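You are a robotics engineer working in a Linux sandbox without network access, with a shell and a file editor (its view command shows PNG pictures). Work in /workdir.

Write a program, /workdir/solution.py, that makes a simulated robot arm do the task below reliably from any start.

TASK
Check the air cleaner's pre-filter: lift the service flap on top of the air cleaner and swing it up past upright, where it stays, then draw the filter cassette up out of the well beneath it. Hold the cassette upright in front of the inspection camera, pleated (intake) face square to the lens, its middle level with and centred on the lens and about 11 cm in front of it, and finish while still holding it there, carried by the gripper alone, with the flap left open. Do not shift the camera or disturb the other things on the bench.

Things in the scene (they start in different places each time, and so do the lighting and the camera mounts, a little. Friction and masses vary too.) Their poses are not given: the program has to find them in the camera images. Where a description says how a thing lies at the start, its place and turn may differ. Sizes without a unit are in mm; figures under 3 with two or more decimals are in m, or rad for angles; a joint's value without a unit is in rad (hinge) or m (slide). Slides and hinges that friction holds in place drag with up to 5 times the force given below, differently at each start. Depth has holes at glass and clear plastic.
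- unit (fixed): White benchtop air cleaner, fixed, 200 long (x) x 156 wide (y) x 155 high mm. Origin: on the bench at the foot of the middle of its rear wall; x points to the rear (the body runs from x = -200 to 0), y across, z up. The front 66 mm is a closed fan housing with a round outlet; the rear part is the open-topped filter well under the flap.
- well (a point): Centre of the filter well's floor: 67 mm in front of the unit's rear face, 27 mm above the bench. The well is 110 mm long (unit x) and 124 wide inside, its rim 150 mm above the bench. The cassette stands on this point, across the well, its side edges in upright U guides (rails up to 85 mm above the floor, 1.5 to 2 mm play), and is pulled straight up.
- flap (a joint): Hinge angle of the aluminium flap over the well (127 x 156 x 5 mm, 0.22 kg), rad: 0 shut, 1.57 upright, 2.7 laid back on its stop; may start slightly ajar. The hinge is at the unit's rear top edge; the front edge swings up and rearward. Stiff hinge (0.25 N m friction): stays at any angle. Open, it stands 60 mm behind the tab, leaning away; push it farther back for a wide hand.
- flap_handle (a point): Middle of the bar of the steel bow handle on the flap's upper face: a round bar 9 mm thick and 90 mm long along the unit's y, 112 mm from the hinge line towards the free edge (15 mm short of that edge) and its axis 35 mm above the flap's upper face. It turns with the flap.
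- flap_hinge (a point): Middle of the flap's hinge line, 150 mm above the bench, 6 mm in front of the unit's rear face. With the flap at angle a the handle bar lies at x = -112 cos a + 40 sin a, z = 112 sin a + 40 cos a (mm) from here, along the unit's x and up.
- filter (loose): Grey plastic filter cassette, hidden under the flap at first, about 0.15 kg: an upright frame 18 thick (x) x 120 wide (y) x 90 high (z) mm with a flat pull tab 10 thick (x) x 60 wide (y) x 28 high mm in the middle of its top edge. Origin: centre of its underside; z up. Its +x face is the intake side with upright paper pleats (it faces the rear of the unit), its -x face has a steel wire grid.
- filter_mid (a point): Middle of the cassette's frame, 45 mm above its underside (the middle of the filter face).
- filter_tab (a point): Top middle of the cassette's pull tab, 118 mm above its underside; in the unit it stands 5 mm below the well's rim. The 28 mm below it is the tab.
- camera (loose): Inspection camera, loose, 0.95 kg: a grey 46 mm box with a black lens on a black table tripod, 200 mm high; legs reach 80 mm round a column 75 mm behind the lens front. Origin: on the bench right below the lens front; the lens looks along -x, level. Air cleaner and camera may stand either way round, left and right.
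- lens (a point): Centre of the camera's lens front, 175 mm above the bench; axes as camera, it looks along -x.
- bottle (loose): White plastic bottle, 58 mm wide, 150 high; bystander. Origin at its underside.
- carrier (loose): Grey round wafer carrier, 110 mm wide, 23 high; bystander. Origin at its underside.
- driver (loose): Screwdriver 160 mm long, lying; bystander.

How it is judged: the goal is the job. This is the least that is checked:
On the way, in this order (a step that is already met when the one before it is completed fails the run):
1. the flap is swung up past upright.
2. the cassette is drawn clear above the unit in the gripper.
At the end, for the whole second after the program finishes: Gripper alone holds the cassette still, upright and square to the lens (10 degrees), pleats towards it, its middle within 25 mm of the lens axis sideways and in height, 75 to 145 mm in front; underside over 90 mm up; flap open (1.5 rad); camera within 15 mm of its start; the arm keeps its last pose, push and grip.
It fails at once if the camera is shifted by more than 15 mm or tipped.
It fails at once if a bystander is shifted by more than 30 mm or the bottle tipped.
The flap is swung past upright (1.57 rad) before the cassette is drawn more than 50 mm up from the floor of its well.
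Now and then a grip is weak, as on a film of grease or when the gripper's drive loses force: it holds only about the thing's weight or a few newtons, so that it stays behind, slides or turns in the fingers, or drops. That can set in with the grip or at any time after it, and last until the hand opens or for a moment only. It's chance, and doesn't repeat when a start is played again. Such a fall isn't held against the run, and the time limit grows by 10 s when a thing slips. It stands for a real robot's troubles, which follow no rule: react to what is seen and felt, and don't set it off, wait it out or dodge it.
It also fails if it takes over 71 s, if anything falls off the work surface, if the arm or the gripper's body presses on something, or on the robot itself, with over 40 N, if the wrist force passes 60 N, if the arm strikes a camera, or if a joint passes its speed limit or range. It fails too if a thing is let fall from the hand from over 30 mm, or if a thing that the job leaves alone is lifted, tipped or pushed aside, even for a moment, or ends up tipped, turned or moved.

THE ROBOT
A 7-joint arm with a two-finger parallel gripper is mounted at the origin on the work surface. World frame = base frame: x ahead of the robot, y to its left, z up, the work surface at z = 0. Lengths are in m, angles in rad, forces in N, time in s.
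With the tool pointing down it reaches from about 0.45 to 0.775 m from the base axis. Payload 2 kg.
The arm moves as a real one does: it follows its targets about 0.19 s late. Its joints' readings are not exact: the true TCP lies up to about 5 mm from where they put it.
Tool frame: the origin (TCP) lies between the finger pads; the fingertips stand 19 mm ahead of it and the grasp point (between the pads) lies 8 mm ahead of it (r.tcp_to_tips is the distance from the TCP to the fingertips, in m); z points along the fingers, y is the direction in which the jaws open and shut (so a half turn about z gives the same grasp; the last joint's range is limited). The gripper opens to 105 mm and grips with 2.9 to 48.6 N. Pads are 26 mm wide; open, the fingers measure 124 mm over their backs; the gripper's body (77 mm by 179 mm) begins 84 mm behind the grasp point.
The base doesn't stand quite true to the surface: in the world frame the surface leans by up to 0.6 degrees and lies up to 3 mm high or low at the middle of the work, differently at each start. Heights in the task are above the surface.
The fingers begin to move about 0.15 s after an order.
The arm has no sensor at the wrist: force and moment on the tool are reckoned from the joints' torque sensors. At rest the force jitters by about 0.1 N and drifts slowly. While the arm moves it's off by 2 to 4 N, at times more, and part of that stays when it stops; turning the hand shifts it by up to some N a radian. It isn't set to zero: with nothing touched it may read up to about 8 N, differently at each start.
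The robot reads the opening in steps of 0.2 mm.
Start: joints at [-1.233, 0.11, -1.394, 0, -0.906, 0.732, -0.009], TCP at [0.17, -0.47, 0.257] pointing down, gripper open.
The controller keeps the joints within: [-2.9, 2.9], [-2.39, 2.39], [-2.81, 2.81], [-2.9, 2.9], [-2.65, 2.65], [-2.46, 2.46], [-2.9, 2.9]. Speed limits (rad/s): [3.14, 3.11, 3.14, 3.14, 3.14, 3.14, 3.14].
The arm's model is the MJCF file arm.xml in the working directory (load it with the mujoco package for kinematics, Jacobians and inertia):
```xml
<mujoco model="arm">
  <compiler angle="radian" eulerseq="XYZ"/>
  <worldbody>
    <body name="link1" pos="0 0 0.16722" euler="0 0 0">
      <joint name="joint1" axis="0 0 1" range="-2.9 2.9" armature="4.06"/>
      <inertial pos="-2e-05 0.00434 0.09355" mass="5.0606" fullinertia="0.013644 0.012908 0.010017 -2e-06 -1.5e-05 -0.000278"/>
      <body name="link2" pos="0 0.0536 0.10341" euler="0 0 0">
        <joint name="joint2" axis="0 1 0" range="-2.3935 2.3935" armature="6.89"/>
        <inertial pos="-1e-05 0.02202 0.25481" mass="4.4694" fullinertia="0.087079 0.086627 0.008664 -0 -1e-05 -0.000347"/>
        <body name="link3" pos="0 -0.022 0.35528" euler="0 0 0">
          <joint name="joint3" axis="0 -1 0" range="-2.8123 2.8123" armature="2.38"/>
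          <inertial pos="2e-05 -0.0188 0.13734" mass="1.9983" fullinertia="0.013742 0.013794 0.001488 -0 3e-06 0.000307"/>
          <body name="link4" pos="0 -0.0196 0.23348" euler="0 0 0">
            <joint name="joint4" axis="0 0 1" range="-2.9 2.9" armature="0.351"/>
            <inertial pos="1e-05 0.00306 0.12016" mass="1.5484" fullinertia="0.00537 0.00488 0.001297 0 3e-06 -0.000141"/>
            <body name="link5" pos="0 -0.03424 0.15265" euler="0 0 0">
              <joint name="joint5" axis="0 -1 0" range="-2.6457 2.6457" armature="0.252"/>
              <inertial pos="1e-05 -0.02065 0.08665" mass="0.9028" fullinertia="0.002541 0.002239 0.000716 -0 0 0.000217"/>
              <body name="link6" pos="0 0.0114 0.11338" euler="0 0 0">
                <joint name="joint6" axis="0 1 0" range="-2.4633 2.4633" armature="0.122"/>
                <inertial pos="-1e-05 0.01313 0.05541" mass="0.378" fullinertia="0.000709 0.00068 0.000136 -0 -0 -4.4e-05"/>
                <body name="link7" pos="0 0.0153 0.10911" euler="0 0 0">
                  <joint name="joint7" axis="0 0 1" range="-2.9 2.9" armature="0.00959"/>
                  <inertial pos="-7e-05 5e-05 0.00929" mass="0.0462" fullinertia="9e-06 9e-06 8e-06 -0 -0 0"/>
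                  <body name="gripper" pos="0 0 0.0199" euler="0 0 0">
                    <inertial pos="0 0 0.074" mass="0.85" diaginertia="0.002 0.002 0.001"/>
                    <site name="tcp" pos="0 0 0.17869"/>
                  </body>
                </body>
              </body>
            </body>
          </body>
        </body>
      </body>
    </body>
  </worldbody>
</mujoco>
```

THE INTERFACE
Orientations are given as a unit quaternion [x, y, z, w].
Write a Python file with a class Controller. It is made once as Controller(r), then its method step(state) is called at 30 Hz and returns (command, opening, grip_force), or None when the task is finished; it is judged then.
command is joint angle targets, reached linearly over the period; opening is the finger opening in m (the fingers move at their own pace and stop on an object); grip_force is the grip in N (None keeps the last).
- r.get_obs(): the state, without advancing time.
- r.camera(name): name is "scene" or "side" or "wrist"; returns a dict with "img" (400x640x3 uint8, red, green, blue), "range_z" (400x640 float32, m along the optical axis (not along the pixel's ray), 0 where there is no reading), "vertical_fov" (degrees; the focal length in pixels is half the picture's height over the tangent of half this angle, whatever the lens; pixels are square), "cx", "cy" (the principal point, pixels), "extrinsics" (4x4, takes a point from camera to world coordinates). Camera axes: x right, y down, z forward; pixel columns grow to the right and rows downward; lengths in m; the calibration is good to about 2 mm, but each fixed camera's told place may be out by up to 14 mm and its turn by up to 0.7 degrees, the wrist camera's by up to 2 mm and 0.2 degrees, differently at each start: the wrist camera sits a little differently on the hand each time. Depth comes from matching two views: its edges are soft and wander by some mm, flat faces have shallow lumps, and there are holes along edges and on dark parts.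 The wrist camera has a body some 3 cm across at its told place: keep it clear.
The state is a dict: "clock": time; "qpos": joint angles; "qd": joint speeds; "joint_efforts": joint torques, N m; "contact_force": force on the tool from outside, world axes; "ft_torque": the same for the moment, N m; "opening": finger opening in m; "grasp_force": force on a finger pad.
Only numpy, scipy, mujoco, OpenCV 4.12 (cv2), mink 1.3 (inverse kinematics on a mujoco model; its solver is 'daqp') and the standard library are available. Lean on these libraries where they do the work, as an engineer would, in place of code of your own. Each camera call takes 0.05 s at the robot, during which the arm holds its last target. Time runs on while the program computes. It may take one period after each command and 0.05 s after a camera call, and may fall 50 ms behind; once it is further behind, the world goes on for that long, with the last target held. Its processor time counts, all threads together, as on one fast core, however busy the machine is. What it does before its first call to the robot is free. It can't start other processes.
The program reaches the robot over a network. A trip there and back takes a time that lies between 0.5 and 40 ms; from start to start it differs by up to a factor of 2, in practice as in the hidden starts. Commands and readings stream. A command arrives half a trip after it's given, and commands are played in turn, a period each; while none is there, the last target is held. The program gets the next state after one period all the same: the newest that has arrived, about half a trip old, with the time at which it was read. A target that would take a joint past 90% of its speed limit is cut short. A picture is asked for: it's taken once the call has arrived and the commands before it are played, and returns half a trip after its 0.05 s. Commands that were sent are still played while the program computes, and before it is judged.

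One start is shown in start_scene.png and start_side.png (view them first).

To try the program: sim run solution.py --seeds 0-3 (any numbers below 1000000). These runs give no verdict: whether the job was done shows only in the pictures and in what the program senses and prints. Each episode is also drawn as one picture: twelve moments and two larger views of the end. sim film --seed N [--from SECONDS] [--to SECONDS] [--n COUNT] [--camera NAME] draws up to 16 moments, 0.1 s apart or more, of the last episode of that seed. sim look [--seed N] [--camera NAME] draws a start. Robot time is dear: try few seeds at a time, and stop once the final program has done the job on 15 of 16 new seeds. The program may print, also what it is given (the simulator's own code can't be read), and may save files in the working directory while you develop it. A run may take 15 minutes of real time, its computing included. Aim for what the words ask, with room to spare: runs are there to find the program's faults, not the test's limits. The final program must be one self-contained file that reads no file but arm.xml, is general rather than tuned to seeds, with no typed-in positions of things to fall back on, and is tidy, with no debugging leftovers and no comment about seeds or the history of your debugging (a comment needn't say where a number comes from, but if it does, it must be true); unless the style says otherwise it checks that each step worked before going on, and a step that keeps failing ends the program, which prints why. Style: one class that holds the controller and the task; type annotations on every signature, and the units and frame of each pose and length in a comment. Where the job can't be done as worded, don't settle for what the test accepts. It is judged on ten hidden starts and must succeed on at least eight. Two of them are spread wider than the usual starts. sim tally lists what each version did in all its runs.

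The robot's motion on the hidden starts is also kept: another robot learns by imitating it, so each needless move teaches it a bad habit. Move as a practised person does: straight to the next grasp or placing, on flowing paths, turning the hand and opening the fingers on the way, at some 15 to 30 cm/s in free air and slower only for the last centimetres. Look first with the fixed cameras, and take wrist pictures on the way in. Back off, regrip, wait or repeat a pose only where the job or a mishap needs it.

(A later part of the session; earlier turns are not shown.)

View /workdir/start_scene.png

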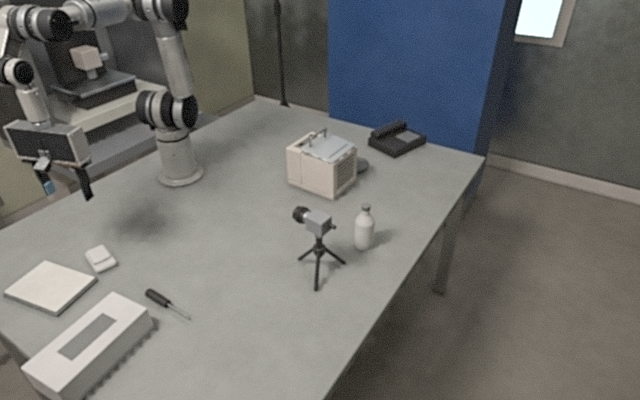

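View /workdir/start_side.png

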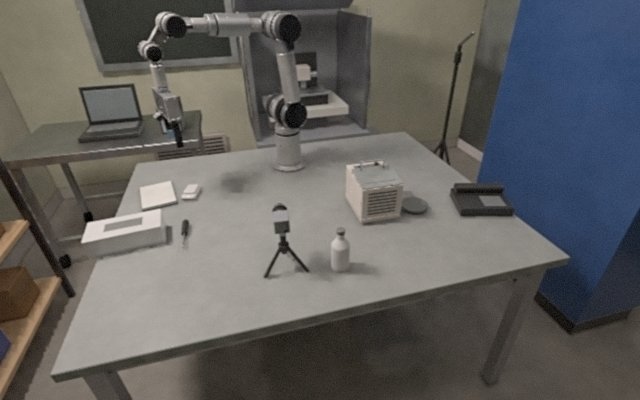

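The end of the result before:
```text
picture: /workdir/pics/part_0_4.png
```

```bash
cd /workdir; cp solution.py v0.py; python - <<'E'
s=open('solution.py').read()
head=s[:s.index('class Controller')]
head=head.replace('from scipy.optimize import least_squares','from scipy.optimize import differential_evolution, least_squares')
head=head.replace('from typing import Any','from itertools import pairwise, permutations\nfrom typing import Any')
a=head.index('PERIOD =');b=head.index('def pose(')
head=head[:a]+'''PERIOD = 1 / 30  # s
SMOOTHING = np.hanning(15)[1:-1] / np.hanning(15).sum()  # weights of the last lead poses
FAST, STEADY, SLOW = 0.28, 0.17, 0.09  # m/s: in free air, near things, for the last centimetres
TURN_RATE = 1.2  # rad/s of the hand
MAX_PUSH = 42.0  # N on the tool, at which the task is given up
BAR_GRIP, TAB_GRIP = 20.0, 40.0  # N
TRIES = 4

# Hand; m in the tool frame.
GRASP_AHEAD = 0.008  # grasp point along z
HAND_BOXES = (  # middle and half size of the body, the wrist camera and the last links
    ((0, 0, -0.128), (0.039, 0.090, 0.052)),
    ((-0.060, 0, -0.132), (0.032, 0.022, 0.047)),
    ((0, 0, -0.265), (0.045, 0.045, 0.090)))
FINGER_HALF = np.array([0.013, 0.007, 0.047])
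HAND_DOWN = np.array([[0.0, 1, 0], [1, 0, 0], [0, 0, -1]])  # tool axes with jaws along x, fingers down
REACH = 0.775  # m from the base axis, fingers down

# Air cleaner; m in the unit's frame.
UNIT_MID, UNIT_HALF = np.array([-0.1, 0, 0.0775]), np.array([0.1, 0.078, 0.0775])
WELL_FLOOR = np.array([-0.067, 0, 0.027])
WELL_HALF = np.array([0.055, 0.062, 0.130])  # z is the whole way up from the floor
RAIL_HEIGHT = 0.085  # above the well's floor
HINGE = np.array([-0.006, 0, 0.150])
CLEAR_HEIGHT = 0.190  # of the cassette's lowest point as it leaves the unit

# Flap; m in its own frame, which lies on the hinge and is turned with it about y.
PLATE_MID, PLATE_HALF = np.array([-0.0635, 0, 0.0025]), np.array([0.0635, 0.078, 0.0025])
BAR, BAR_RADIUS = np.array([-0.112, 0, 0.040]), 0.0045
FLAP_GOAL, FLAP_ENOUGH = 2.2, 2.06  # rad; at the second the gripper's body just fits over the tab

# Cassette; m in its own frame.
FRAME_MID, FRAME_HALF = np.array([0, 0, 0.045]), np.array([0.009, 0.060, 0.045])
TAB_MID, TAB_HALF = np.array([0, 0, 0.104]), np.array([0.005, 0.030, 0.014])
TAB_GRASP = np.array([0, 0, 0.1045])

# Inspection camera; m in the lens's frame.
LENS_HEIGHT = 0.175  # above the bench
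BOX_MID, BOX_HALF = np.array([0.075, 0, 0]), np.array([0.027, 0.023, 0.023])
BARREL_RADIUS = 0.021
VIEW_DISTANCE = 0.11  # from the lens to the cassette's middle


'''+head[b:]
head=head.replace('''def unit_distance(points: Array) -> Array:
    """Signed distance (m) of points in the unit's frame from its outer box."""
    return box_distance(points, UNIT_MID, UNIT_HALF)
''','''def box_points(middle: Array, half: Array, spacing: float = 0.012) -> Array:
    """Points (m) that fill an axis-parallel box, in the box's parent frame."""
    axes = [np.linspace(-size, size, int(2 * size / spacing) + 2) for size in half]
    return middle + np.stack(np.meshgrid(*axes), axis=-1).reshape(-1, 3)


def unit_distance(points: Array) -> Array:
    """Signed distance (m) of points in the unit's frame from its outer box."""
    return box_distance(points, UNIT_MID, UNIT_HALF)


def well_distance(points: Array) -> Array:
    """Signed distance (m) of points in the unit's frame from the hollow of the well."""
    return box_distance(points, WELL_FLOOR + (0, 0, WELL_HALF[2]), WELL_HALF)


def hand_distance(points: Array, opening: float) -> Array:
    """Signed distance (m) of points in the tool frame from the hand, opened to a width (m)."""
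    fingers = [((0, side * (opening / 2 + FINGER_HALF[1]), -0.028), FINGER_HALF) for side in (-1, 1)]
    return np.min([box_distance(points, middle, half) for middle, half in (*HAND_BOXES, *fingers)], axis=0)
''')
head=head.replace('def point_cloud(','''def match_cassette(points: Array, own: Array, eye: Array, guess: Array, ranges: Sequence[float],
                   pivot: Array, rounds: int = 14) -> tuple[Array, float]:
    """The cassette's pose near a guess that best explains a depth picture, and the area (m^2) explained.

    points, eye (m) and the poses are in one frame; own marks the points that may be the cassette's.
    ranges bound the shifts (m) along and turns (rad) about the axes of the pivot, a pose in that frame.
    A ray counts for a pose if it ends on the cassette there, and against it if it passes through.
    """
    lengths = np.linalg.norm(points - eye, axis=1)
    rays = (points - eye) / lengths[:, None]
    gaps = cassette_distance(to_local(guess, eye + rays * np.linspace(0.1, 0.6, 30)[:, None, None]))
    near = np.flatnonzero(gaps.min(axis=0) < max(ranges[:3]) + 0.012)
    picked = thinned(near, 500)
    if not own[picked].any():
        return guess, 0.0
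    weights = (lengths[picked] * PIXEL_ANGLE) ** 2 * len(near) / len(picked)
    rays, lengths, own = rays[picked], lengths[picked], own[picked]
    free = np.flatnonzero(ranges)

    def placed(values: Array) -> Array:
        changes = np.zeros((values.shape[1], 6))
        changes[:, free] = values.T
        moves = np.tile(np.eye(4), (len(changes), 1, 1))
        moves[:, :3, :3], moves[:, :3, 3] = Rotation.from_rotvec(changes[:, 3:]).as_matrix(), changes[:, :3]
        return pivot @ moves @ np.linalg.inv(pivot) @ guess

    def cost(values: Array) -> Array:
        poses = placed(values)
        origins = np.einsum("ni,nij->jn", eye - poses[:, :3, 3], poses[:, :3, :3])[:, :, None]
        inverse = 1 / (poses[:, :3, :3].transpose(2, 0, 1) @ rays.T + 1e-9)
        hit = np.inf
        for middle, half in ((FRAME_MID, FRAME_HALF), (TAB_MID, TAB_HALF)):
            centre, span = (middle[:, None, None] - origins) * inverse, half[:, None, None] * np.abs(inverse)
            entry, leave = (centre - span).max(axis=0), (centre + span).min(axis=0)
            hit = np.minimum(hit, np.where(entry < leave, entry, np.inf))
        beyond = (lengths - hit) / 0.008
        return -np.where(beyond > 1, -0.5, np.maximum(1 - np.abs(beyond), 0) * own) @ weights

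    bounds = np.outer(np.array(ranges)[free], (-1, 1))
    spread = np.random.default_rng(0).uniform(-1, 1, (10 * len(free), len(free)))
    starts = spread * bounds[:, 1] * np.linspace(0, 1, len(spread))[:, None]
    best = differential_evolution(cost, bounds, init=starts, maxiter=rounds, mutation=(0.3, 0.8), recombination=0.9,
                                  tol=0, polish=False, vectorized=True, updating="deferred", rng=0)
    return placed(best.x[:, None])[0], -float(best.fun)


def cassette_guesses(points: Array, eye: Array) -> list[Array]:
    """Poses that lay the cassette along a group of points seen from an eye (m, world frame), every way round."""
    axes = np.linalg.eigh(np.cov(points.T))[1]
    angle = np.radians(cv2.minAreaRect((points @ axes[:, 1:]).astype(np.float32))[2])
    axes = axes @ Rotation.from_rotvec((angle, 0, 0)).as_matrix()
    middle, half = np.array([0, 0, 0.059]), np.array([0.009, 0.060, 0.059])  # of frame and tab together
    guesses = []
    for normal, upward in permutations(axes.T, 2):
        for z_axis in (upward, -upward):
            turn = np.column_stack([normal, np.cross(z_axis, normal), z_axis])
            low, high = np.percentile(points @ turn, (0.5, 99.5), axis=0)
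            centre = np.where(eye @ turn > high, high - half, np.where(eye @ turn < low, low + half, (low + high) / 2))
            guesses.append(pose(turn @ (centre - middle), Rotation.from_matrix(turn).as_rotvec()))
    return guesses


def shows_pleats(picture: dict[str, Any], cassette: Array) -> bool:
    """Whether the face that a cassette at this pose turns to the camera is striped one way only."""
    face = np.stack(np.meshgrid(0, np.linspace(-0.04, 0.04, 80), np.linspace(0.022, 0.068, 46)), axis=-1)[:, 0]
    face[..., 0] = np.copysign(FRAME_HALF[0], to_local(cassette, picture["extrinsics"][:3, 3])[0])
    seen = to_local(picture["extrinsics"], to_parent(cassette, face))
    pixels = seen[..., :2] / seen[..., 2:] * focal_length(picture) + (picture["cx"], picture["cy"])
    grey = cv2.remap(picture["img"].mean(axis=2), pixels.astype(np.float32), None, cv2.INTER_LINEAR)
    across, along = np.diff(grey.mean(axis=1)), np.diff(grey.mean(axis=0))
    return bool(across.std() > 4 * along.std())


def focal_length(picture: dict[str, Any]) -> float:
    """Focal length (pixels) of a picture."""
    return len(picture["range_z"]) / 2 / np.tan(np.radians(picture["vertical_fov"]) / 2)


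def point_cloud(''')
head=head.replace('''    focal = depth.shape[0] / 2 / np.tan(np.radians(picture["vertical_fov"]) / 2)
''','''    focal = focal_length(picture)
''').replace('stride: int = 1, max_step: float = np.inf','stride: int, max_step: float')
head=head.replace('REACH = 0.775','PIXEL_ANGLE = 0.0056  # rad between neighbouring points of a wrist cloud\nREACH = 0.775')
percept=s[s.index('    def measure_unit'):s.index('    def measure_held')]
body='''class Controller:
    """Runs the task as a generator that moves a lead pose; the arm follows the lead, smoothed."""

    def __init__(self, r: Any) -> None:
        self.robot = r
        self.model = mujoco.MjModel.from_xml_path("arm.xml")
        self.tool_task = mink.FrameTask("tcp", "site", 1.0, 0.3, lm_damping=1e-3)
        self.posture_task = mink.PostureTask(self.model, cost=[0, 0, 0, 0.02, 0.003, 0.003, 0])
        self.limits = [mink.ConfigurationLimit(self.model, min_distance_from_limits=0.05),
                       mink.VelocityLimit(self.model, {f"joint{i}": 2.4 for i in range(1, 8)})]
        self.state = r.get_obs()
        self.target = mink.Configuration(self.model, self.state["qpos"])  # joints as commanded
        self.actual = mink.Configuration(self.model, self.state["qpos"])  # joints as read
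        self.posture_task.set_target(self.state["qpos"])

        self.lead = self.tool()  # tool pose that the arm is led towards
        self.trail = deque([self.lead] * len(SMOOTHING), maxlen=len(SMOOTHING))  # last lead poses
        self.opening, self.grip = self.state["opening"], BAR_GRIP  # m and N, as commanded
        self.width = 0.0  # m between the fingers when they hold what they were shut on
        self.force_zero = self.state["contact_force"]  # N, world frame: reading with nothing touched

        self.picture: dict[str, Any] = {}  # the last wrist picture
        self.eye_mount = np.eye(4)  # pose of the wrist camera in the tool frame
        self.eye_error = 0.0  # m along the tool's y by which the wrist camera sees things off

        self.unit = np.eye(4)  # pose of the air cleaner
        self.flap_angle = 0.0  # rad
        self.lens = np.eye(4)  # pose of the lens front
        self.clutter = np.empty((0, 3))  # m, world frame: points on the other things on the bench
        self.cassette = np.eye(4)  # pose of the cassette where it was last known to be
        self.held = np.eye(4)  # pose of the gripped cassette in the tool frame
        self.steps = self.task()

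    def step(self, state: dict[str, Any]) -> tuple[Array, float, float] | None:
        """Advance the task by a period; gives joint targets (rad), opening (m) and grip (N)."""
        self.state = state
        self.actual.update(state["qpos"])
        try:
            if self.push() > MAX_PUSH:
                raise RuntimeError("the hand has run into something")
            next(self.steps)
        except StopIteration:
            return None
        except RuntimeError as failure:
            print(f"Gave up at {state['clock']:.1f} s: {failure}.")
            return None
        self.trail.append(self.lead)
        self.reach_for(self.target, self.smoothed(), PERIOD)
        return self.target.q, self.opening, self.grip

    # ---- The task ----

    def task(self) -> Steps:
        """The whole job. A step that fails for good raises RuntimeError with the reason."""
        self.survey()
        self.calibrate_wrist_camera()
        yield from self.approach_unit()
        yield from self.open_flap()
        yield from self.reach_into_well()
        for _ in range(TRIES):
            if (yield from self.lift_cassette()) and (yield from self.show_cassette()):
                print(f"Done at {self.state['clock']:.1f} s: {self.report()}.")
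                return
            print(f"Lost a firm hold of the cassette at {self.state['clock']:.1f} s; taking it again.")
            yield from self.recover_cassette()
        raise RuntimeError("the cassette keeps slipping")

    def approach_unit(self) -> Steps:
        """Travel to above the handle and measure the unit on the way in."""
        self.opening = 0.04
        handle = self.handle_grasp(0.0)
        top = handle[:3, 3] + (0, 0, 0.13)
        yield from self.move(moved(handle, (0, 0, 0.085)), FAST, via=[(self.lead[:3, 3] + top) / 2 + (0, 0, 0.04), top])
        yield from self.move(moved(handle, (0, 0, 0.065)), STEADY)
        rough = self.unit
        self.measure_unit(self.wrist_cloud())
        # The fixed cameras misplace the lens much as they misplace the unit.
        self.lens = moved(self.lens, to_parent(self.unit, UNIT_MID) - to_parent(rough, UNIT_MID))

    def open_flap(self) -> Steps:
        """Swing the flap back by its handle; ends on the way down to the well."""
        for _ in range(TRIES):
            swung = yield from self.swing_flap()
            yield from self.release(0.018)
            yield from self.move(backed_off(self.lead, 0.055), STEADY)
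            if swung:
                over_well = self.unit @ hand_at((WELL_FLOOR[0], 0, 0.22))
                yield from self.move(over_well, FAST, via=[self.lead[:3, 3] + (0, 0, 0.055), over_well[:3, 3] + (0, 0, 0.11)])
            else:
                yield from self.settle(0.01)
            self.measure_flap(self.wrist_cloud())
            if swung and self.flap_angle > FLAP_ENOUGH:
                return
            print(f"The flap stayed at {self.flap_angle:.2f} rad; taking the handle again.")
            self.halt()
            self.opening = 0.022  # narrow enough to pass between bar and flap
            above = backed_off(self.handle_grasp(self.flap_angle), 0.07)
            yield from self.move(above, STEADY, via=[self.lead[:3, 3] + (0, 0, 0.06 if swung else 0.01)])
        raise RuntimeError("the flap could not be swung open")

    def swing_flap(self) -> Steps:
        """Grip the bar and swing it; gives whether it stayed in the fingers and moved freely."""
        start = self.flap_angle
        handle = self.handle_grasp(start)
        yield from self.move(backed_off(handle, 0.03), STEADY)
        yield from self.move(handle, SLOW)
        if not (yield from self.close_on(2 * BAR_RADIUS, BAR_GRIP)):
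            return False

        def arc(share: float) -> Array:
            # The lead runs a little wide because the lagging arm cuts the curve.
            return self.handle_grasp(start + share * (FLAP_GOAL - start), wide=0.002 * min(1, 8 * share, 8 * (1 - share)))

        return (yield from self.follow(arc, STEADY, stop=lambda: not self.holds() or self.push() > 0.85 * MAX_PUSH))

    def reach_into_well(self) -> Steps:
        """Bring the open fingers round the tab of the cassette, which the last wrist picture shows."""
        self.cassette = self.unit @ pose(WELL_FLOOR)
        if not self.measure_in_guides():
            yield from self.recover_cassette()
            return
        yield from self.reach_for_tab(hand_at(TAB_GRASP), 2 * TAB_HALF[0])

    def reach_for_tab(self, grasp: Array, width: float) -> Steps:
        """Go the last stretch to a grasp (tool pose in the cassette's frame) across a width (m)."""
        self.opening, self.width, self.held = width + 0.02, width, np.linalg.inv(grasp)
        yield from self.move(backed_off(self.cassette @ grasp, 0.025), STEADY)
        yield from self.move(self.cassette @ grasp, SLOW)

    def lift_cassette(self) -> Steps:
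        """Grip the tab and draw the cassette straight up; gives whether the grip held."""
        if not (yield from self.close_on(self.width, TAB_GRIP)):
            return False
        start, rise = self.lead, self.rise_needed()
        for height, speed in ((0.015, SLOW), (0.65 * rise, STEADY)):
            if not (yield from self.move(moved(start, (0, 0, height)), speed, stop=self.grip_is_weak)):
                return False
        if not self.measure_held(self.wrist_cloud()):
            return False
        return (yield from self.move(moved(start, (0, 0, rise)), STEADY, stop=self.grip_is_weak))

    def show_cassette(self) -> Steps:
        """Carry the cassette to the lens, correcting by what is seen; gives whether the grip held."""
        near = moved(self.showing_pose(), (0, 0, 0.03))
        if not (yield from self.follow(self.carrying_path(self.lead, near), FAST, stop=self.grip_is_weak)):
            return False
        if not (yield from self.move(moved(near, (0, 0, -0.015)), SLOW, stop=self.grip_is_weak)):
            return False
        for look in range(TRIES):
            cloud = self.wrist_cloud()
            if not self.measure_held(cloud):
                return False
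            self.measure_lens(cloud)
            goal = self.showing_pose()
            error = self.showing_error()
            if look > 0 and np.linalg.norm(error[:3, 3]) < 0.006 and angle_between(np.eye(4), error) < 0.05:
                return not self.grip_is_weak()
            yield from self.move(goal, SLOW)
            yield from self.settle()
            if self.grip_is_weak():
                return False
        raise RuntimeError("the cassette could not be lined up with the lens")

    def report(self) -> str:
        """The end state as measured, in words."""
        error = self.showing_error()
        return (f"flap at {self.flap_angle:.2f} rad, cassette {1000 * np.linalg.norm(error[:3, 3]):.0f} mm and "
                f"{np.degrees(angle_between(np.eye(4), error)):.1f} degrees from its place before the lens")

    # ---- Mishaps with the cassette ----

    def recover_cassette(self) -> Steps:
        """Put the cassette down if it is still held, find it, and bring the fingers round its tab again."""
        self.halt()
        self.cassette = self.tool() @ self.held if self.opening == 0 else self.cassette
        if self.opening == 0 and self.state["opening"] > 0.003 and (yield from self.set_down()):
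            yield from self.reach_for_tab(np.linalg.inv(self.cassette) @ self.lead, self.width)
            return
        yield from self.find_cassette()
        grasp, width = self.choose_grasp()
        self.opening = width + 0.02
        yield from self.follow(self.reaching_path(self.cassette @ grasp), FAST)
        yield from self.settle(0.015)
        self.refine_cassette(self.wrist_cloud(), [self.cassette], 0.008)
        yield from self.reach_for_tab(grasp, width)

    def set_down(self) -> Steps:
        """Stand the weakly held cassette in its guides or on the bench and let go; gives whether it is seen there."""
        def dropped() -> bool:
            return self.state["opening"] < 0.003

        self.measure_held(self.wrist_cloud())
        self.cassette = self.smoothed() @ self.held
        offset = to_local(self.unit, self.cassette[:3, 3]) - WELL_FLOOR
        if np.linalg.norm(offset[:2]) < 0.012 and offset[2] < RAIL_HEIGHT:
            goal, via = moved(self.lead, -offset[2] * self.unit[:3, 2]), []
        else:
            goal = self.free_place() @ np.linalg.inv(self.held)
            via = [np.append(goal[:2, 3], self.lead[2, 3] + 0.02)] * 3
        landed = ((yield from self.move(moved(goal, (0, 0, 0.015)), FAST, via, stop=dropped))
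                  and (yield from self.move(goal, SLOW / 2, stop=dropped)))
        if landed:
            yield from self.settle(0.003)
        self.cassette = self.tool() @ self.held
        if not landed or dropped():
            return False
        yield from self.release(self.width + 0.02)
        return False

    def free_place(self) -> Array:
        """Pose for the cassette to stand on the bench, at the nearest spot with room round it."""
        spots = box_points(self.cassette[:3, 3] * (1, 1, 0), np.array([0.12, 0.24, 0]), 0.02)
        things = self.obstacles()[:, :2]
        room = KDTree(things).query(spots[:, :2])[0]
        spots = spots[(room > 0.09) & (np.abs(np.hypot(spots[:, 0], spots[:, 1]) - 0.55) < 0.13)]
        if len(spots) == 0:
            raise RuntimeError("there is no room to put the slipping cassette down")
        spot = to_local(self.unit, spots[np.linalg.norm(spots - self.cassette[:3, 3], axis=1).argmin()])
        return self.unit @ pose((*spot[:2], 0), (0, 0, heading(self.cassette) - heading(self.unit)))

    def find_cassette(self) -> Steps:
        """Look down on where the cassette was lost, and further round if need be, until it is seen."""
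        self.opening = self.width + 0.02
        lost = self.cassette
        if to_local(self.unit, self.lead[:3, 3])[2] < 0.2:
            yield from self.move(backed_off(self.lead, 0.04), STEADY)
        for sideways, height in ((0.03, 0.29), (0.16, 0.33), (-0.12, 0.33)):
            view = pose((*lost[:2, 3], height), (0, 0, heading(self.lens))) @ hand_at((0, sideways, 0))
            yield from self.move(view, FAST, via=[np.append(self.lead[:2, 3], height)])
            yield from self.settle(0.005)
            cloud = self.wrist_cloud()
            self.measure_lens(cloud)
            if self.measure_in_guides() or self.search_cassette(cloud, lost):
                return
        raise RuntimeError("the fallen cassette is not to be seen")

    def choose_grasp(self) -> tuple[Array, float]:
        """A grasp on the tab (tool pose in the cassette's frame) and its width (m), from which the job can be done.

        The tab is pinched across its faces or, where it lies flat, across its ends. The hand shares any
        lean between picking up and showing.
        """
        options = []
        for lean in np.radians([0, 25, -25, 45, -45, 60, -60]):
            for flip in (0, np.pi):
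                pinch = hand_at(TAB_GRASP + (0, 0, 0.005 if lean else 0), (lean, 0, 0))
                options.append((pinch @ pose(turn=(0, 0, flip)), 2 * TAB_HALF[0]))
                across = hand_at((0.0095 * np.sign(lean), 0, 0.109), (0, lean, 0))
                options.append((across @ pose(turn=(0, 0, flip + np.pi / 2)), 2 * TAB_HALF[1]))

        def effort(option: tuple[Array, float]) -> float:
            pick, show = self.cassette @ option[0], self.lens @ option[0]
            return (np.arccos(-pick[2, 2]) ** 2 + np.arccos(-show[2, 2].clip(-1, 1)) ** 2
                    + 0.1 * angle_between(self.lead, pick) + 4 * option[1])

        obstacles = self.obstacles()
        for grasp, width in sorted(options, key=effort):
            self.held = np.linalg.inv(grasp)
            pick = self.cassette @ grasp
            lifted = moved(pick, (0, 0, self.rise_needed()))
            paths = (self.reaching_path(pick), curve(backed_off(pick, STAND_OFF), [], pick),
                     curve(pick, [], lifted), self.carrying_path(lifted, self.showing_pose()))
            if pick[2, 2] < -0.45 and self.can_follow(paths, obstacles, width + 0.02):
                return grasp, width
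        raise RuntimeError("the cassette lies where the hand cannot take its tab")

    def can_follow(self, paths: Sequence[Callable[[float], Array]], obstacles: Array, opening: float) -> bool:
        """Whether arm and hand (opened to a width, m) can run the paths clear of the obstacles (m, world frame)."""
        poses = [path(share) for path in paths for share in np.linspace(0.1, 1, 10)]
        if any(hand_distance(to_local(tool, obstacles), opening).min() < 0.002 for tool in poses):
            return False
        arm, tree = mink.Configuration(self.model, self.target.q), KDTree(obstacles)
        for tool in poses:
            self.reach_for(arm, tool, 0.2)
            self.reach_for(arm, tool, 0.2)
            joints = arm.data.xpos[3:7]
            if (np.linalg.norm(self.tool_task.compute_error(arm)) > 0.01 or np.abs(arm.q[4:6]).max() > 1.8
                    or min(tree.query(joints)[0].min(), joints[:, 2].min()) < 0.09):
                return False
        return True

    def obstacles(self) -> Array:
        """Points (m, world frame) on everything that stands on the bench, but for the cassette."""
        body = box_points(UNIT_MID, UNIT_HALF)
        flap = box_points(np.array([-0.0635, 0, 0.022]), np.array([0.0635, 0.078, 0.022]))
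        head = box_points(np.array([0.051, 0, 0]), np.array([0.051, 0.025, 0.025]))
        legs = [box_points(np.array([0.075, 0, -LENS_HEIGHT + height]), np.array([radius, radius, 0.01]), 0.025)
                for height, radius in ((0.01, 0.07), (0.05, 0.045), (0.09, 0.02), (0.13, 0.015))]
        return np.vstack([to_parent(self.unit, body[well_distance(body) > 0]),
                          to_parent(self.flap_pose(self.flap_angle), flap),
                          to_parent(self.lens, np.vstack([head, *legs])), self.clutter])

    # ---- Poses and paths ----

    def tool(self) -> Array:
        """Tool pose by the joints' readings."""
        return self.actual.get_transform_frame_to_world("tcp", "site").as_matrix()

    def smoothed(self) -> Array:
        """Tool pose to command: the weighted mean of the last lead poses."""
        mean = np.tensordot(SMOOTHING, np.array(self.trail), axes=1)
        return pose(mean[:3, 3], Rotation.from_matrix(mean[:3, :3]).as_rotvec())

    def flap_pose(self, angle: float) -> Array:
        """Pose of the flap at a hinge angle (rad)."""
        return self.unit @ pose(HINGE, (0, angle, 0))

    def handle_grasp(self, angle: float, wide: float = 0.0) -> Array:
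        """Tool pose on the bar at a hinge angle (rad), or wide (m) of it, away from the hinge.

        The hand leans with the flap as far as its reach allows, which keeps the finger off the flap's edge.
        The turning bar rolls down the pad that pushes it, so it is taken deep and allowed to roll.
        """
        farthest = to_parent(self.flap_pose(FLAP_GOAL), BAR)
        lean = np.clip((REACH - np.hypot(*farthest[:2])) / 0.3, 0, 0.15) * angle / FLAP_GOAL
        bar = to_parent(pose(HINGE, (0, angle, 0)), BAR * (1 + wide / np.linalg.norm(BAR)))
        return backed_off(self.unit @ hand_at(bar, (0, lean, 0)), 0.002 - BAR_RADIUS * (FLAP_GOAL - angle))

    def showing_pose(self) -> Array:
        """Tool pose that puts the held cassette before the lens."""
        return self.lens @ pose(-FRAME_MID - (VIEW_DISTANCE, 0, 0)) @ np.linalg.inv(self.held)

    def showing_error(self) -> Array:
        """Pose of the held cassette's middle in the frame of the place where it should be."""
        return np.linalg.inv(self.lens @ pose((-VIEW_DISTANCE, 0, 0))) @ self.tool() @ self.held @ pose(FRAME_MID)

    def rise_needed(self) -> float:
        """Height (m) by which to lift the resting cassette before it is carried: clear of the unit if beside it."""
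        corners = to_local(self.unit, to_parent(self.cassette, box_points(FRAME_MID, FRAME_HALF, 1.0)))
        beside = box_distance(corners[:, :2], UNIT_MID[:2], UNIT_HALF[:2]).min() < 0.06
        lens_side = corners[:, 1].mean() * to_local(self.unit, self.lens[:3, 3])[1] > 0
        return max((CLEAR_HEIGHT if beside or not lens_side else 0.14) - corners[:, 2].min(), 0.04)

    def reaching_path(self, pick: Array) -> Callable[[float], Array]:
        """Path from the lead, over the things on the bench, to just short of a tool pose."""
        before = backed_off(pick, STAND_OFF)
        return curve(self.lead, [np.append(before[:2, 3], max(self.lead[2, 3], before[2, 3]))] * 2, before)

    def carrying_path(self, start: Array, goal: Array) -> Callable[[float], Array]:
        """Path between tool poses that keeps its height until near the goal and passes in front of the flap."""
        here, there = to_local(self.unit, np.array([start[:3, 3], goal[:3, 3]]))
        height = max(here[2], there[2])
        leave = (min(here[0], (2 * here[0] + there[0]) / 3), (2 * here[1] + there[1]) / 3, height + 0.012)
        return curve(start, to_parent(self.unit, np.array([leave, (*there[:2], height)])), goal)

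    # ---- Motion ----

    def reach_for(self, arm: mink.Configuration, tool: Array, time: float) -> None:
        """Move an arm's joints towards a tool pose, as far as they may in a time (s)."""
        self.tool_task.set_target(mink.SE3.from_matrix(tool))
        for _ in range(2):
            speeds = mink.solve_ik(arm, [self.tool_task, self.posture_task], time / 2, "daqp",
                                   damping=1e-3, limits=self.limits)
            arm.integrate_inplace(speeds, time / 2)

    def follow(self, path: Callable[[float], Array], speed: float, stop: Test | None = None) -> Steps:
        """Lead the tool along a path of poses at a speed (m/s); gives False if stop halted it early."""
        shares = np.linspace(0, 1, 21)
        times = np.cumsum([0.0] + [
            max(np.linalg.norm(b[:3, 3] - a[:3, 3]) / speed, angle_between(a, b) / TURN_RATE, 1e-6)
            for a, b in pairwise(map(path, shares))])
        for time in np.linspace(0, times[-1], max(round(times[-1] / PERIOD), 1) + 1)[1:]:
            if stop is not None and stop():
                self.halt()
                return False
            self.lead = path(np.interp(time, times, shares))
            yield
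        return True

    def move(self, goal: Array, speed: float, via: Sequence[Array] = (), stop: Test | None = None) -> Steps:
        """Lead the tool to a pose at a speed (m/s), curving towards the via points (m, world frame)."""
        return (yield from self.follow(curve(self.lead, via, goal), speed, stop))

    def halt(self) -> None:
        """Stop at the tool pose that was commanded last."""
        self.lead = self.smoothed()
        self.trail.extend([self.lead] * len(SMOOTHING))

    def settle(self, within: float = 0.002) -> Steps:
        """Let the arm come to within a distance (m) of the lead, or as near as it gets."""
        for _ in range(len(SMOOTHING) + 8):
            tool = self.tool()
            if np.linalg.norm(tool[:3, 3] - self.lead[:3, 3]) + 0.1 * angle_between(tool, self.lead) < within:
                return
            yield

    def close_on(self, width: float, grip: float) -> Steps:
        """Shut the fingers with a force (N) as the hand arrives; gives whether they hold a thing of a width (m)."""
        yield from self.settle(0.008)
        self.opening, self.grip, self.width = 0.0, grip, width
        last = np.inf
        for count in range(30):
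            yield
            if count > 6 and self.state["grasp_force"] > 0.6 * grip and last - self.state["opening"] < 0.0005:
                break
            last = self.state["opening"]
        return self.holds()

    def release(self, opening: float) -> Steps:
        """Open the fingers to a width (m) as the hand comes to rest."""
        yield from self.settle(0.012)
        self.opening = opening
        for _ in range(3):
            yield

    # ---- Touch ----

    def push(self) -> float:
        """Force (N) on the tool from outside."""
        return float(np.linalg.norm(self.state["contact_force"] - self.force_zero))

    def holds(self) -> bool:
        """Whether the fingers still stand at the width of what they were shut on."""
        return abs(self.state["opening"] - self.width) < 0.003

    def grip_is_weak(self) -> bool:
        """Whether the fingers have lost what they held, or most of their force."""
        return not self.holds() or self.state["grasp_force"] < 0.25 * self.grip

    # ---- Sight ----

    def survey(self) -> None:
        """Find the unit, the inspection camera and the other things roughly with the fixed cameras."""
        points = self.fixed_cloud()
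        points = points[(points[:, 2] > 0.015) & (points[:, 2] < 0.21)]
        top = largest_blob(points[points[:, 2] > 0.135])
        if len(top) < 500:
            raise RuntimeError("the air cleaner is not in view")
        middle = top.mean(axis=0) * (1, 1, 0)
        body = points[(np.linalg.norm(points[:, :2] - middle[:2], axis=1) < 0.15) & (np.abs(points[:, 2] - 0.1) < 0.06)]
        guesses = [pose(middle, (0, 0, yaw)) @ pose((0.09, 0, 0)) for yaw in (-0.3, 0.3)]
        self.unit = max((fit_shape(thinned(body, 800), unit_distance, guess, (0, 1, 5), 0.005)
                         for guess in guesses), key=lambda fit: fit[1])[0]

        points = points[box_distance(to_local(self.unit, points)[:, :2], UNIT_MID[:2], UNIT_HALF[:2]) > 0.04]
        head = largest_blob(points[points[:, 2] > 0.168])
        if len(head) < 50:
            raise RuntimeError("the inspection camera is not in view")
        guess = pose((*head[:, :2].mean(axis=0), LENS_HEIGHT)) @ pose((-0.068, 0, 0))
        self.lens = fit_shape(head, camera_distance, guess, (0, 1, 5), 0.005)[0]

        points = points[np.linalg.norm(to_local(self.lens, points)[:, :2] - BOX_MID[:2], axis=1) > 0.095]
        cells, counts = np.unique(np.round(points / 0.012), axis=0, return_counts=True)
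        self.clutter = cells[counts >= 5] * 0.012

    def fixed_cloud(self) -> Array:
        """Points (m, world frame levelled on the bench) that the fixed cameras see within the arm's range."""
        clouds = []
        for name in ("scene", "side"):
            points = point_cloud(self.robot.camera(name), stride=1, max_step=np.inf)
            radius = np.hypot(points[:, 0], points[:, 1])
            points = points[(points[:, 0] > 0.2) & (radius < 1.0)]
            clouds.append(to_local(bench_pose(points), points))
        return np.vstack(clouds)

    def wrist_cloud(self) -> Array:
        """Take a wrist picture; gives the points (m, world frame) on the surfaces in it."""
        self.picture = self.robot.camera("wrist")
        self.picture["extrinsics"] = moved(self.picture["extrinsics"], -self.eye_error * self.tool()[:3, 1])
        self.cloud = point_cloud(self.picture, stride=2, max_step=0.008)
        return self.cloud

    def eye(self) -> Array:
        """Place (m, world frame) from which the last wrist picture was taken."""
        return self.picture["extrinsics"][:3, 3]

    def seen_tool(self) -> Array:
        """Tool pose at the last wrist picture."""
        return self.picture["extrinsics"] @ np.linalg.inv(self.eye_mount)

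    def calibrate_wrist_camera(self) -> None:
        """Measure the wrist camera's offset along the jaws from where it sees the two open pads."""
        points = to_local(self.tool(), self.wrist_cloud())
        pads = points[(np.abs(points[:, 0]) < 0.009) & (np.abs(points[:, 2]) < 0.012), 1]
        faces = [pads[np.abs(pads - side * self.state["opening"] / 2) < 0.005] for side in (-1, 1)]
        if min(map(len, faces)) > 10:
            self.eye_error = float(np.mean([np.median(face) for face in faces]))
        self.eye_mount = pose((0, -self.eye_error, 0)) @ np.linalg.inv(self.tool()) @ self.picture["extrinsics"]

'''
percept=percept.replace('self.eye[:3, 3]','self.eye()')
tail='''    def unexplained(self, cloud: Array) -> Array:
        """Which points (m, world frame) are not on the bench, the unit, its flap or the hand."""
        local = to_local(self.unit, cloud)
        flap = to_local(self.flap_pose(self.flap_angle), cloud)
        return ((local[:, 2] > 0.009)
                & (np.maximum(unit_distance(local), -well_distance(local)) > 0.005)
                & (box_distance(flap, np.array([-0.0635, 0, 0.022]), np.array([0.0635, 0.078, 0.022])) > 0.008)
                & (hand_distance(to_local(self.seen_tool(), cloud), self.state["opening"]) > 0.004))

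    def measure_in_guides(self) -> bool:
        """Look for the cassette standing in its guides in the last wrist picture; gives whether it is there."""
        seated = self.unit @ pose(WELL_FLOOR)
        cloud = self.cloud[np.linalg.norm(self.cloud - seated[:3, 3], axis=1) < 0.17]
        found, area = match_cassette(cloud, self.unexplained(cloud), self.eye(), seated,
                                     (0.005, 0, 0.005, 0, 0, 0), seated, rounds=6)
        print('guides', round(area*1e6), (to_local(seated, found[:3, 3])*1000).round(1))
        if area > 2e-4:
            self.cassette = found
        return area > 2e-4

    def measure_held(self, cloud: Array) -> bool:
        """Measure the cassette's pose between the pads; gives whether it is still where it was."""
        tool = self.seen_tool()
        cloud = cloud[np.abs(to_local(tool, cloud)[:, 1]) < 3 * np.abs(self.held[1, :3]) @ FRAME_HALF]
        found, area = match_cassette(cloud, self.unexplained(cloud), self.eye(), tool @ self.held,
                                     (0.012, 0, 0.025, 0, 0.5, 0), tool @ pose((0, 0, GRASP_AHEAD)))
        print('held', round(area*1e6))
        if area < 1.5e-4:
            return False
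        before, self.held = self.held, np.linalg.inv(tool) @ found
        slide = np.linalg.norm(to_parent(self.held, TAB_MID) - to_parent(before, TAB_MID))
        return bool(slide < 0.006 and angle_between(before, self.held) < 0.12)

    def refine_cassette(self, cloud: Array, guesses: Sequence[Array], leeway: float) -> float:
        """Fit the resting cassette from the best of some poses, within a leeway (m); gives the area seen (m^2)."""
        own = self.unexplained(cloud)

        def fit(guess: Array, rounds: int) -> tuple[Array, float]:
            return match_cassette(cloud, own, self.eye(), guess, [leeway] * 3 + [10 * leeway] * 3,
                                  guess @ pose(FRAME_MID), rounds)

        likely = sorted((fit(guess, 4) for guess in guesses), key=lambda result: -result[1])[:2]
        found, area = max((fit(guess, 30) for guess, _ in likely), key=lambda result: result[1])
        print('refine', round(area*1e6), [round(a*1e6) for _,a in likely])
        if area > MIN_SEEN:
            self.cassette = found
        return area

    def search_cassette(self, cloud: Array, lost: Array) -> bool:
        """Look for the cassette, lying any way, near the pose it was lost from; gives whether it was found."""
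        points = cloud[self.unexplained(cloud) & (np.linalg.norm(cloud[:, :2] - lost[:2, 3], axis=1) < 0.25)]
        points = largest_blob(points[KDTree(self.obstacles()).query(points)[0] > 0.012])
        if len(points) < 60 or self.refine_cassette(cloud, cassette_guesses(points, self.eye()), 0.012) < MIN_SEEN:
            return False
        sight = to_local(self.cassette, self.eye()) - FRAME_MID
        if abs(sight[0]) > 0.6 * np.linalg.norm(sight):
            wrong_way = shows_pleats(self.picture, self.cassette) != (sight[0] > 0)
        else:  # seen edge on, it is taken to face much as it did
            wrong_way = self.cassette[:3, 0] @ lost[:3, 0] < 0
        if wrong_way:
            self.cassette = self.cassette @ pose(turn=(0, 0, np.pi))
        return True
'''
head=head.replace('def angle_between','''def backed_off(tool: Array, distance: float) -> Array:
    """The tool pose drawn back along the fingers by a distance (m)."""
    return tool @ pose((0, 0, -distance))


def angle_between''').replace('from scipy.spatial.transform','from scipy.spatial import KDTree\nfrom scipy.spatial.transform')
head=head.replace("TAB_GRASP = np.array([0, 0, 0.1045])\n","TAB_GRASP = np.array([0, 0, 0.1045])\nSTAND_OFF = 0.06  # from a grasp, for a last look at a fallen cassette\nMIN_SEEN = 5e-4  # m^2 of a fallen cassette that must be seen to trust its pose\n")
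open('solution.py','w').write(head+body+percept+tail)
E
cat > t2.py <<'E'
import pickle,numpy as np,time,sys,glob
from solution import *
def _f(T): return np.round(np.r_[T[:3,3]*1000,np.degrees(Rotation.from_matrix(T[:3,:3]).as_rotvec())],1).tolist()
class R:
    def __init__(s,d):s.d=d;s.k=0
    def get_obs(s):return s.d['log'][0]
    def camera(s,n):return dict(s.d['pics'][{'scene':0,'side':1}.get(n,s.k)])
def load(f):
    d=pickle.load(open(f,'rb'));r=R(d);c=Controller(r);c.survey();r.k=2;c.calibrate_wrist_camera();c.unit=d['unit'];c.flap_angle=2.15;return d,r,c
def at(c,r,k):
    r.k=k;l=min(r.d['log'],key=lambda l:abs(l['clock']-r.d['pics'][k]['clock']));c.state=l;c.actual.update(l['qpos']);c.target.update(l['qpos']);c.lead=c.tool();return c.wrist_cloud()
if __name__=='__main__':
  for f in['run_592_185','run_584_-204','run_634_200','run_581_-210']:
    d,r,c=load(f'data/{f}.pkl');print(f,_f(c.lens),len(c.clutter))
    at(c,r,4);t=time.time();c.measure_in_guides();print(round(time.time()-t,3))
    for k in(5,6,7):
        c.held=np.linalg.inv(hand_at(TAB_GRASP));cl=at(c,r,k);t=time.time();o=c.measure_held(cl);print(o,_f(hand_at((0,0,0))@c.held@pose(TAB_GRASP)),round(time.time()-t,3))
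  for f in['a','b','1','-1','0']:
    d,r,c=load(f'data/drop_{f}.pkl');print(f)
    for k in(-4,-1):
        cl=at(c,r,k);t=time.time();lost=pose(c.tool()[:3,3]-(0,.07,0));o=c.search_cassette(cl,lost);print(o,_f(c.cassette),round(time.time()-t,3));t=time.time()
        try: g,w=c.choose_grasp();print('   grasp',_f(g),w,round(time.time()-t,3))
        except RuntimeError as e:print('   ',e,round(time.time()-t,3))
E
OMP_NUM_THREADS=1 python t2.py
```

```text
run_592_185 [634.6, -157.0, 175.0, 0.0, 0.0, -12.2] 997
guides 1214 [-0.8  0.   0.3]
0.065
held 545
True [-0.0, -1.1, -0.3, -0.4, -0.0, -0.0] 0.089
held 573
True [-0.0, -1.0, -3.3, -0.1, 0.0, -0.0] 0.084
held 583
True [0.0, -1.0, -3.9, -0.6, -0.0, -0.0] 0.082
run_584_-204 [639.9, 145.2, 175.0, 0.0, 0.0, -9.7] 924
guides 1154 [-0.3 -0.  -0.9]
0.062
held 553
True [-0.0, 0.1, 0.0, 0.5, -0.0, 0.0] 0.083
held 450
True [-0.0, 0.2, 0.1, 0.6, 0.0, -0.0] 0.072
held 554
True [0.0, -0.1, -0.2, 0.4, 0.0, 0.0] 0.073
run_634_200 [545.4, -206.9, 175.0, 0.0, 0.0, -14.0] 826
guides 1072 [-1.2  0.   0.8]
0.069
held 519
True [-0.0, -0.2, 2.2, 1.6, -0.0, -0.0] 0.095
held 512
True [-0.0, 0.1, 1.4, 0.5, 0.0, 0.0] 0.095
held 488
True [0.0, 1.0, 0.8, -0.2, -0.0, 0.0] 0.098
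run_581_-210 [625.5, 198.9, 175.0, 0.0, 0.0, -13.7] 877
guides 977 [-1.   0.  -0.1]
0.066
held 485
True [0.0, 0.5, 0.1, -0.8, -0.0, 0.0] 0.098
held 485
True [-0.0, 0.2, 2.1, 2.0, 0.0, -0.0] 0.096
held 473
True [0.0, 0.4, 0.6, -0.2, 0.0, -0.0] 0.097
a
refine 951 [993, 405]
True [501.0, -40.7, 0.5, 1.0, 1.7, 1.3] 6.277
   grasp [0.0, 0.0, 112.5, 127.3, 127.3, 0.0] 0.01 0.134
refine 1273 [1390, 549]
True [500.2, -39.5, 0.4, 0.7, 2.5, -2.5] 6.72
   grasp [0.0, 0.0, 112.5, 127.3, 127.3, 0.0] 0.01 0.133
b
refine 543 [279, 259]
True [819.2, -11.2, 131.5, -123.3, -108.2, 6.7] 6.325
    the cassette lies where the hand cannot take its tab 0.029
refine 1647 [1490, 1391]
True [798.4, -6.6, 11.9, 1.4, 3.5, 83.2] 6.637
   grasp [-15.2, 0.0, 114.7, -0.0, 135.0, -0.0] 0.06 1.565
1
refine 9780 [9338, 8521]
True [468.5, -21.8, 4.7, -12.4, 88.9, 13.1] 6.394
    the cassette lies where the hand cannot take its tab 0.116
refine 9950 [10048, 8381]
True [468.9, -23.1, 4.4, -12.9, 88.5, 13.4] 6.563
    the cassette lies where the hand cannot take its tab 0.123
-1
refine 10282 [9960, 8495]
True [465.9, -7.5, 6.0, 9.2, -88.1, 9.2] 6.767
    the cassette lies where the hand cannot take its tab 0.448
refine 10268 [10375, 8523]
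True [466.0, -6.0, 5.4, 9.2, -87.7, 9.5] 6.49
    the cassette lies where the hand cannot take its tab 0.677
0
refine 952 [503, 454]
True [505.9, -134.9, 62.9, -94.7, 2.3, 6.2] 6.194
    the cassette lies where the hand cannot take its tab 0.119
refine 931 [476, 475]
True [499.9, -45.7, 55.6, 85.2, 4.2, -1.8] 5.952
    the cassette lies where the hand cannot take its tab 0.165
```

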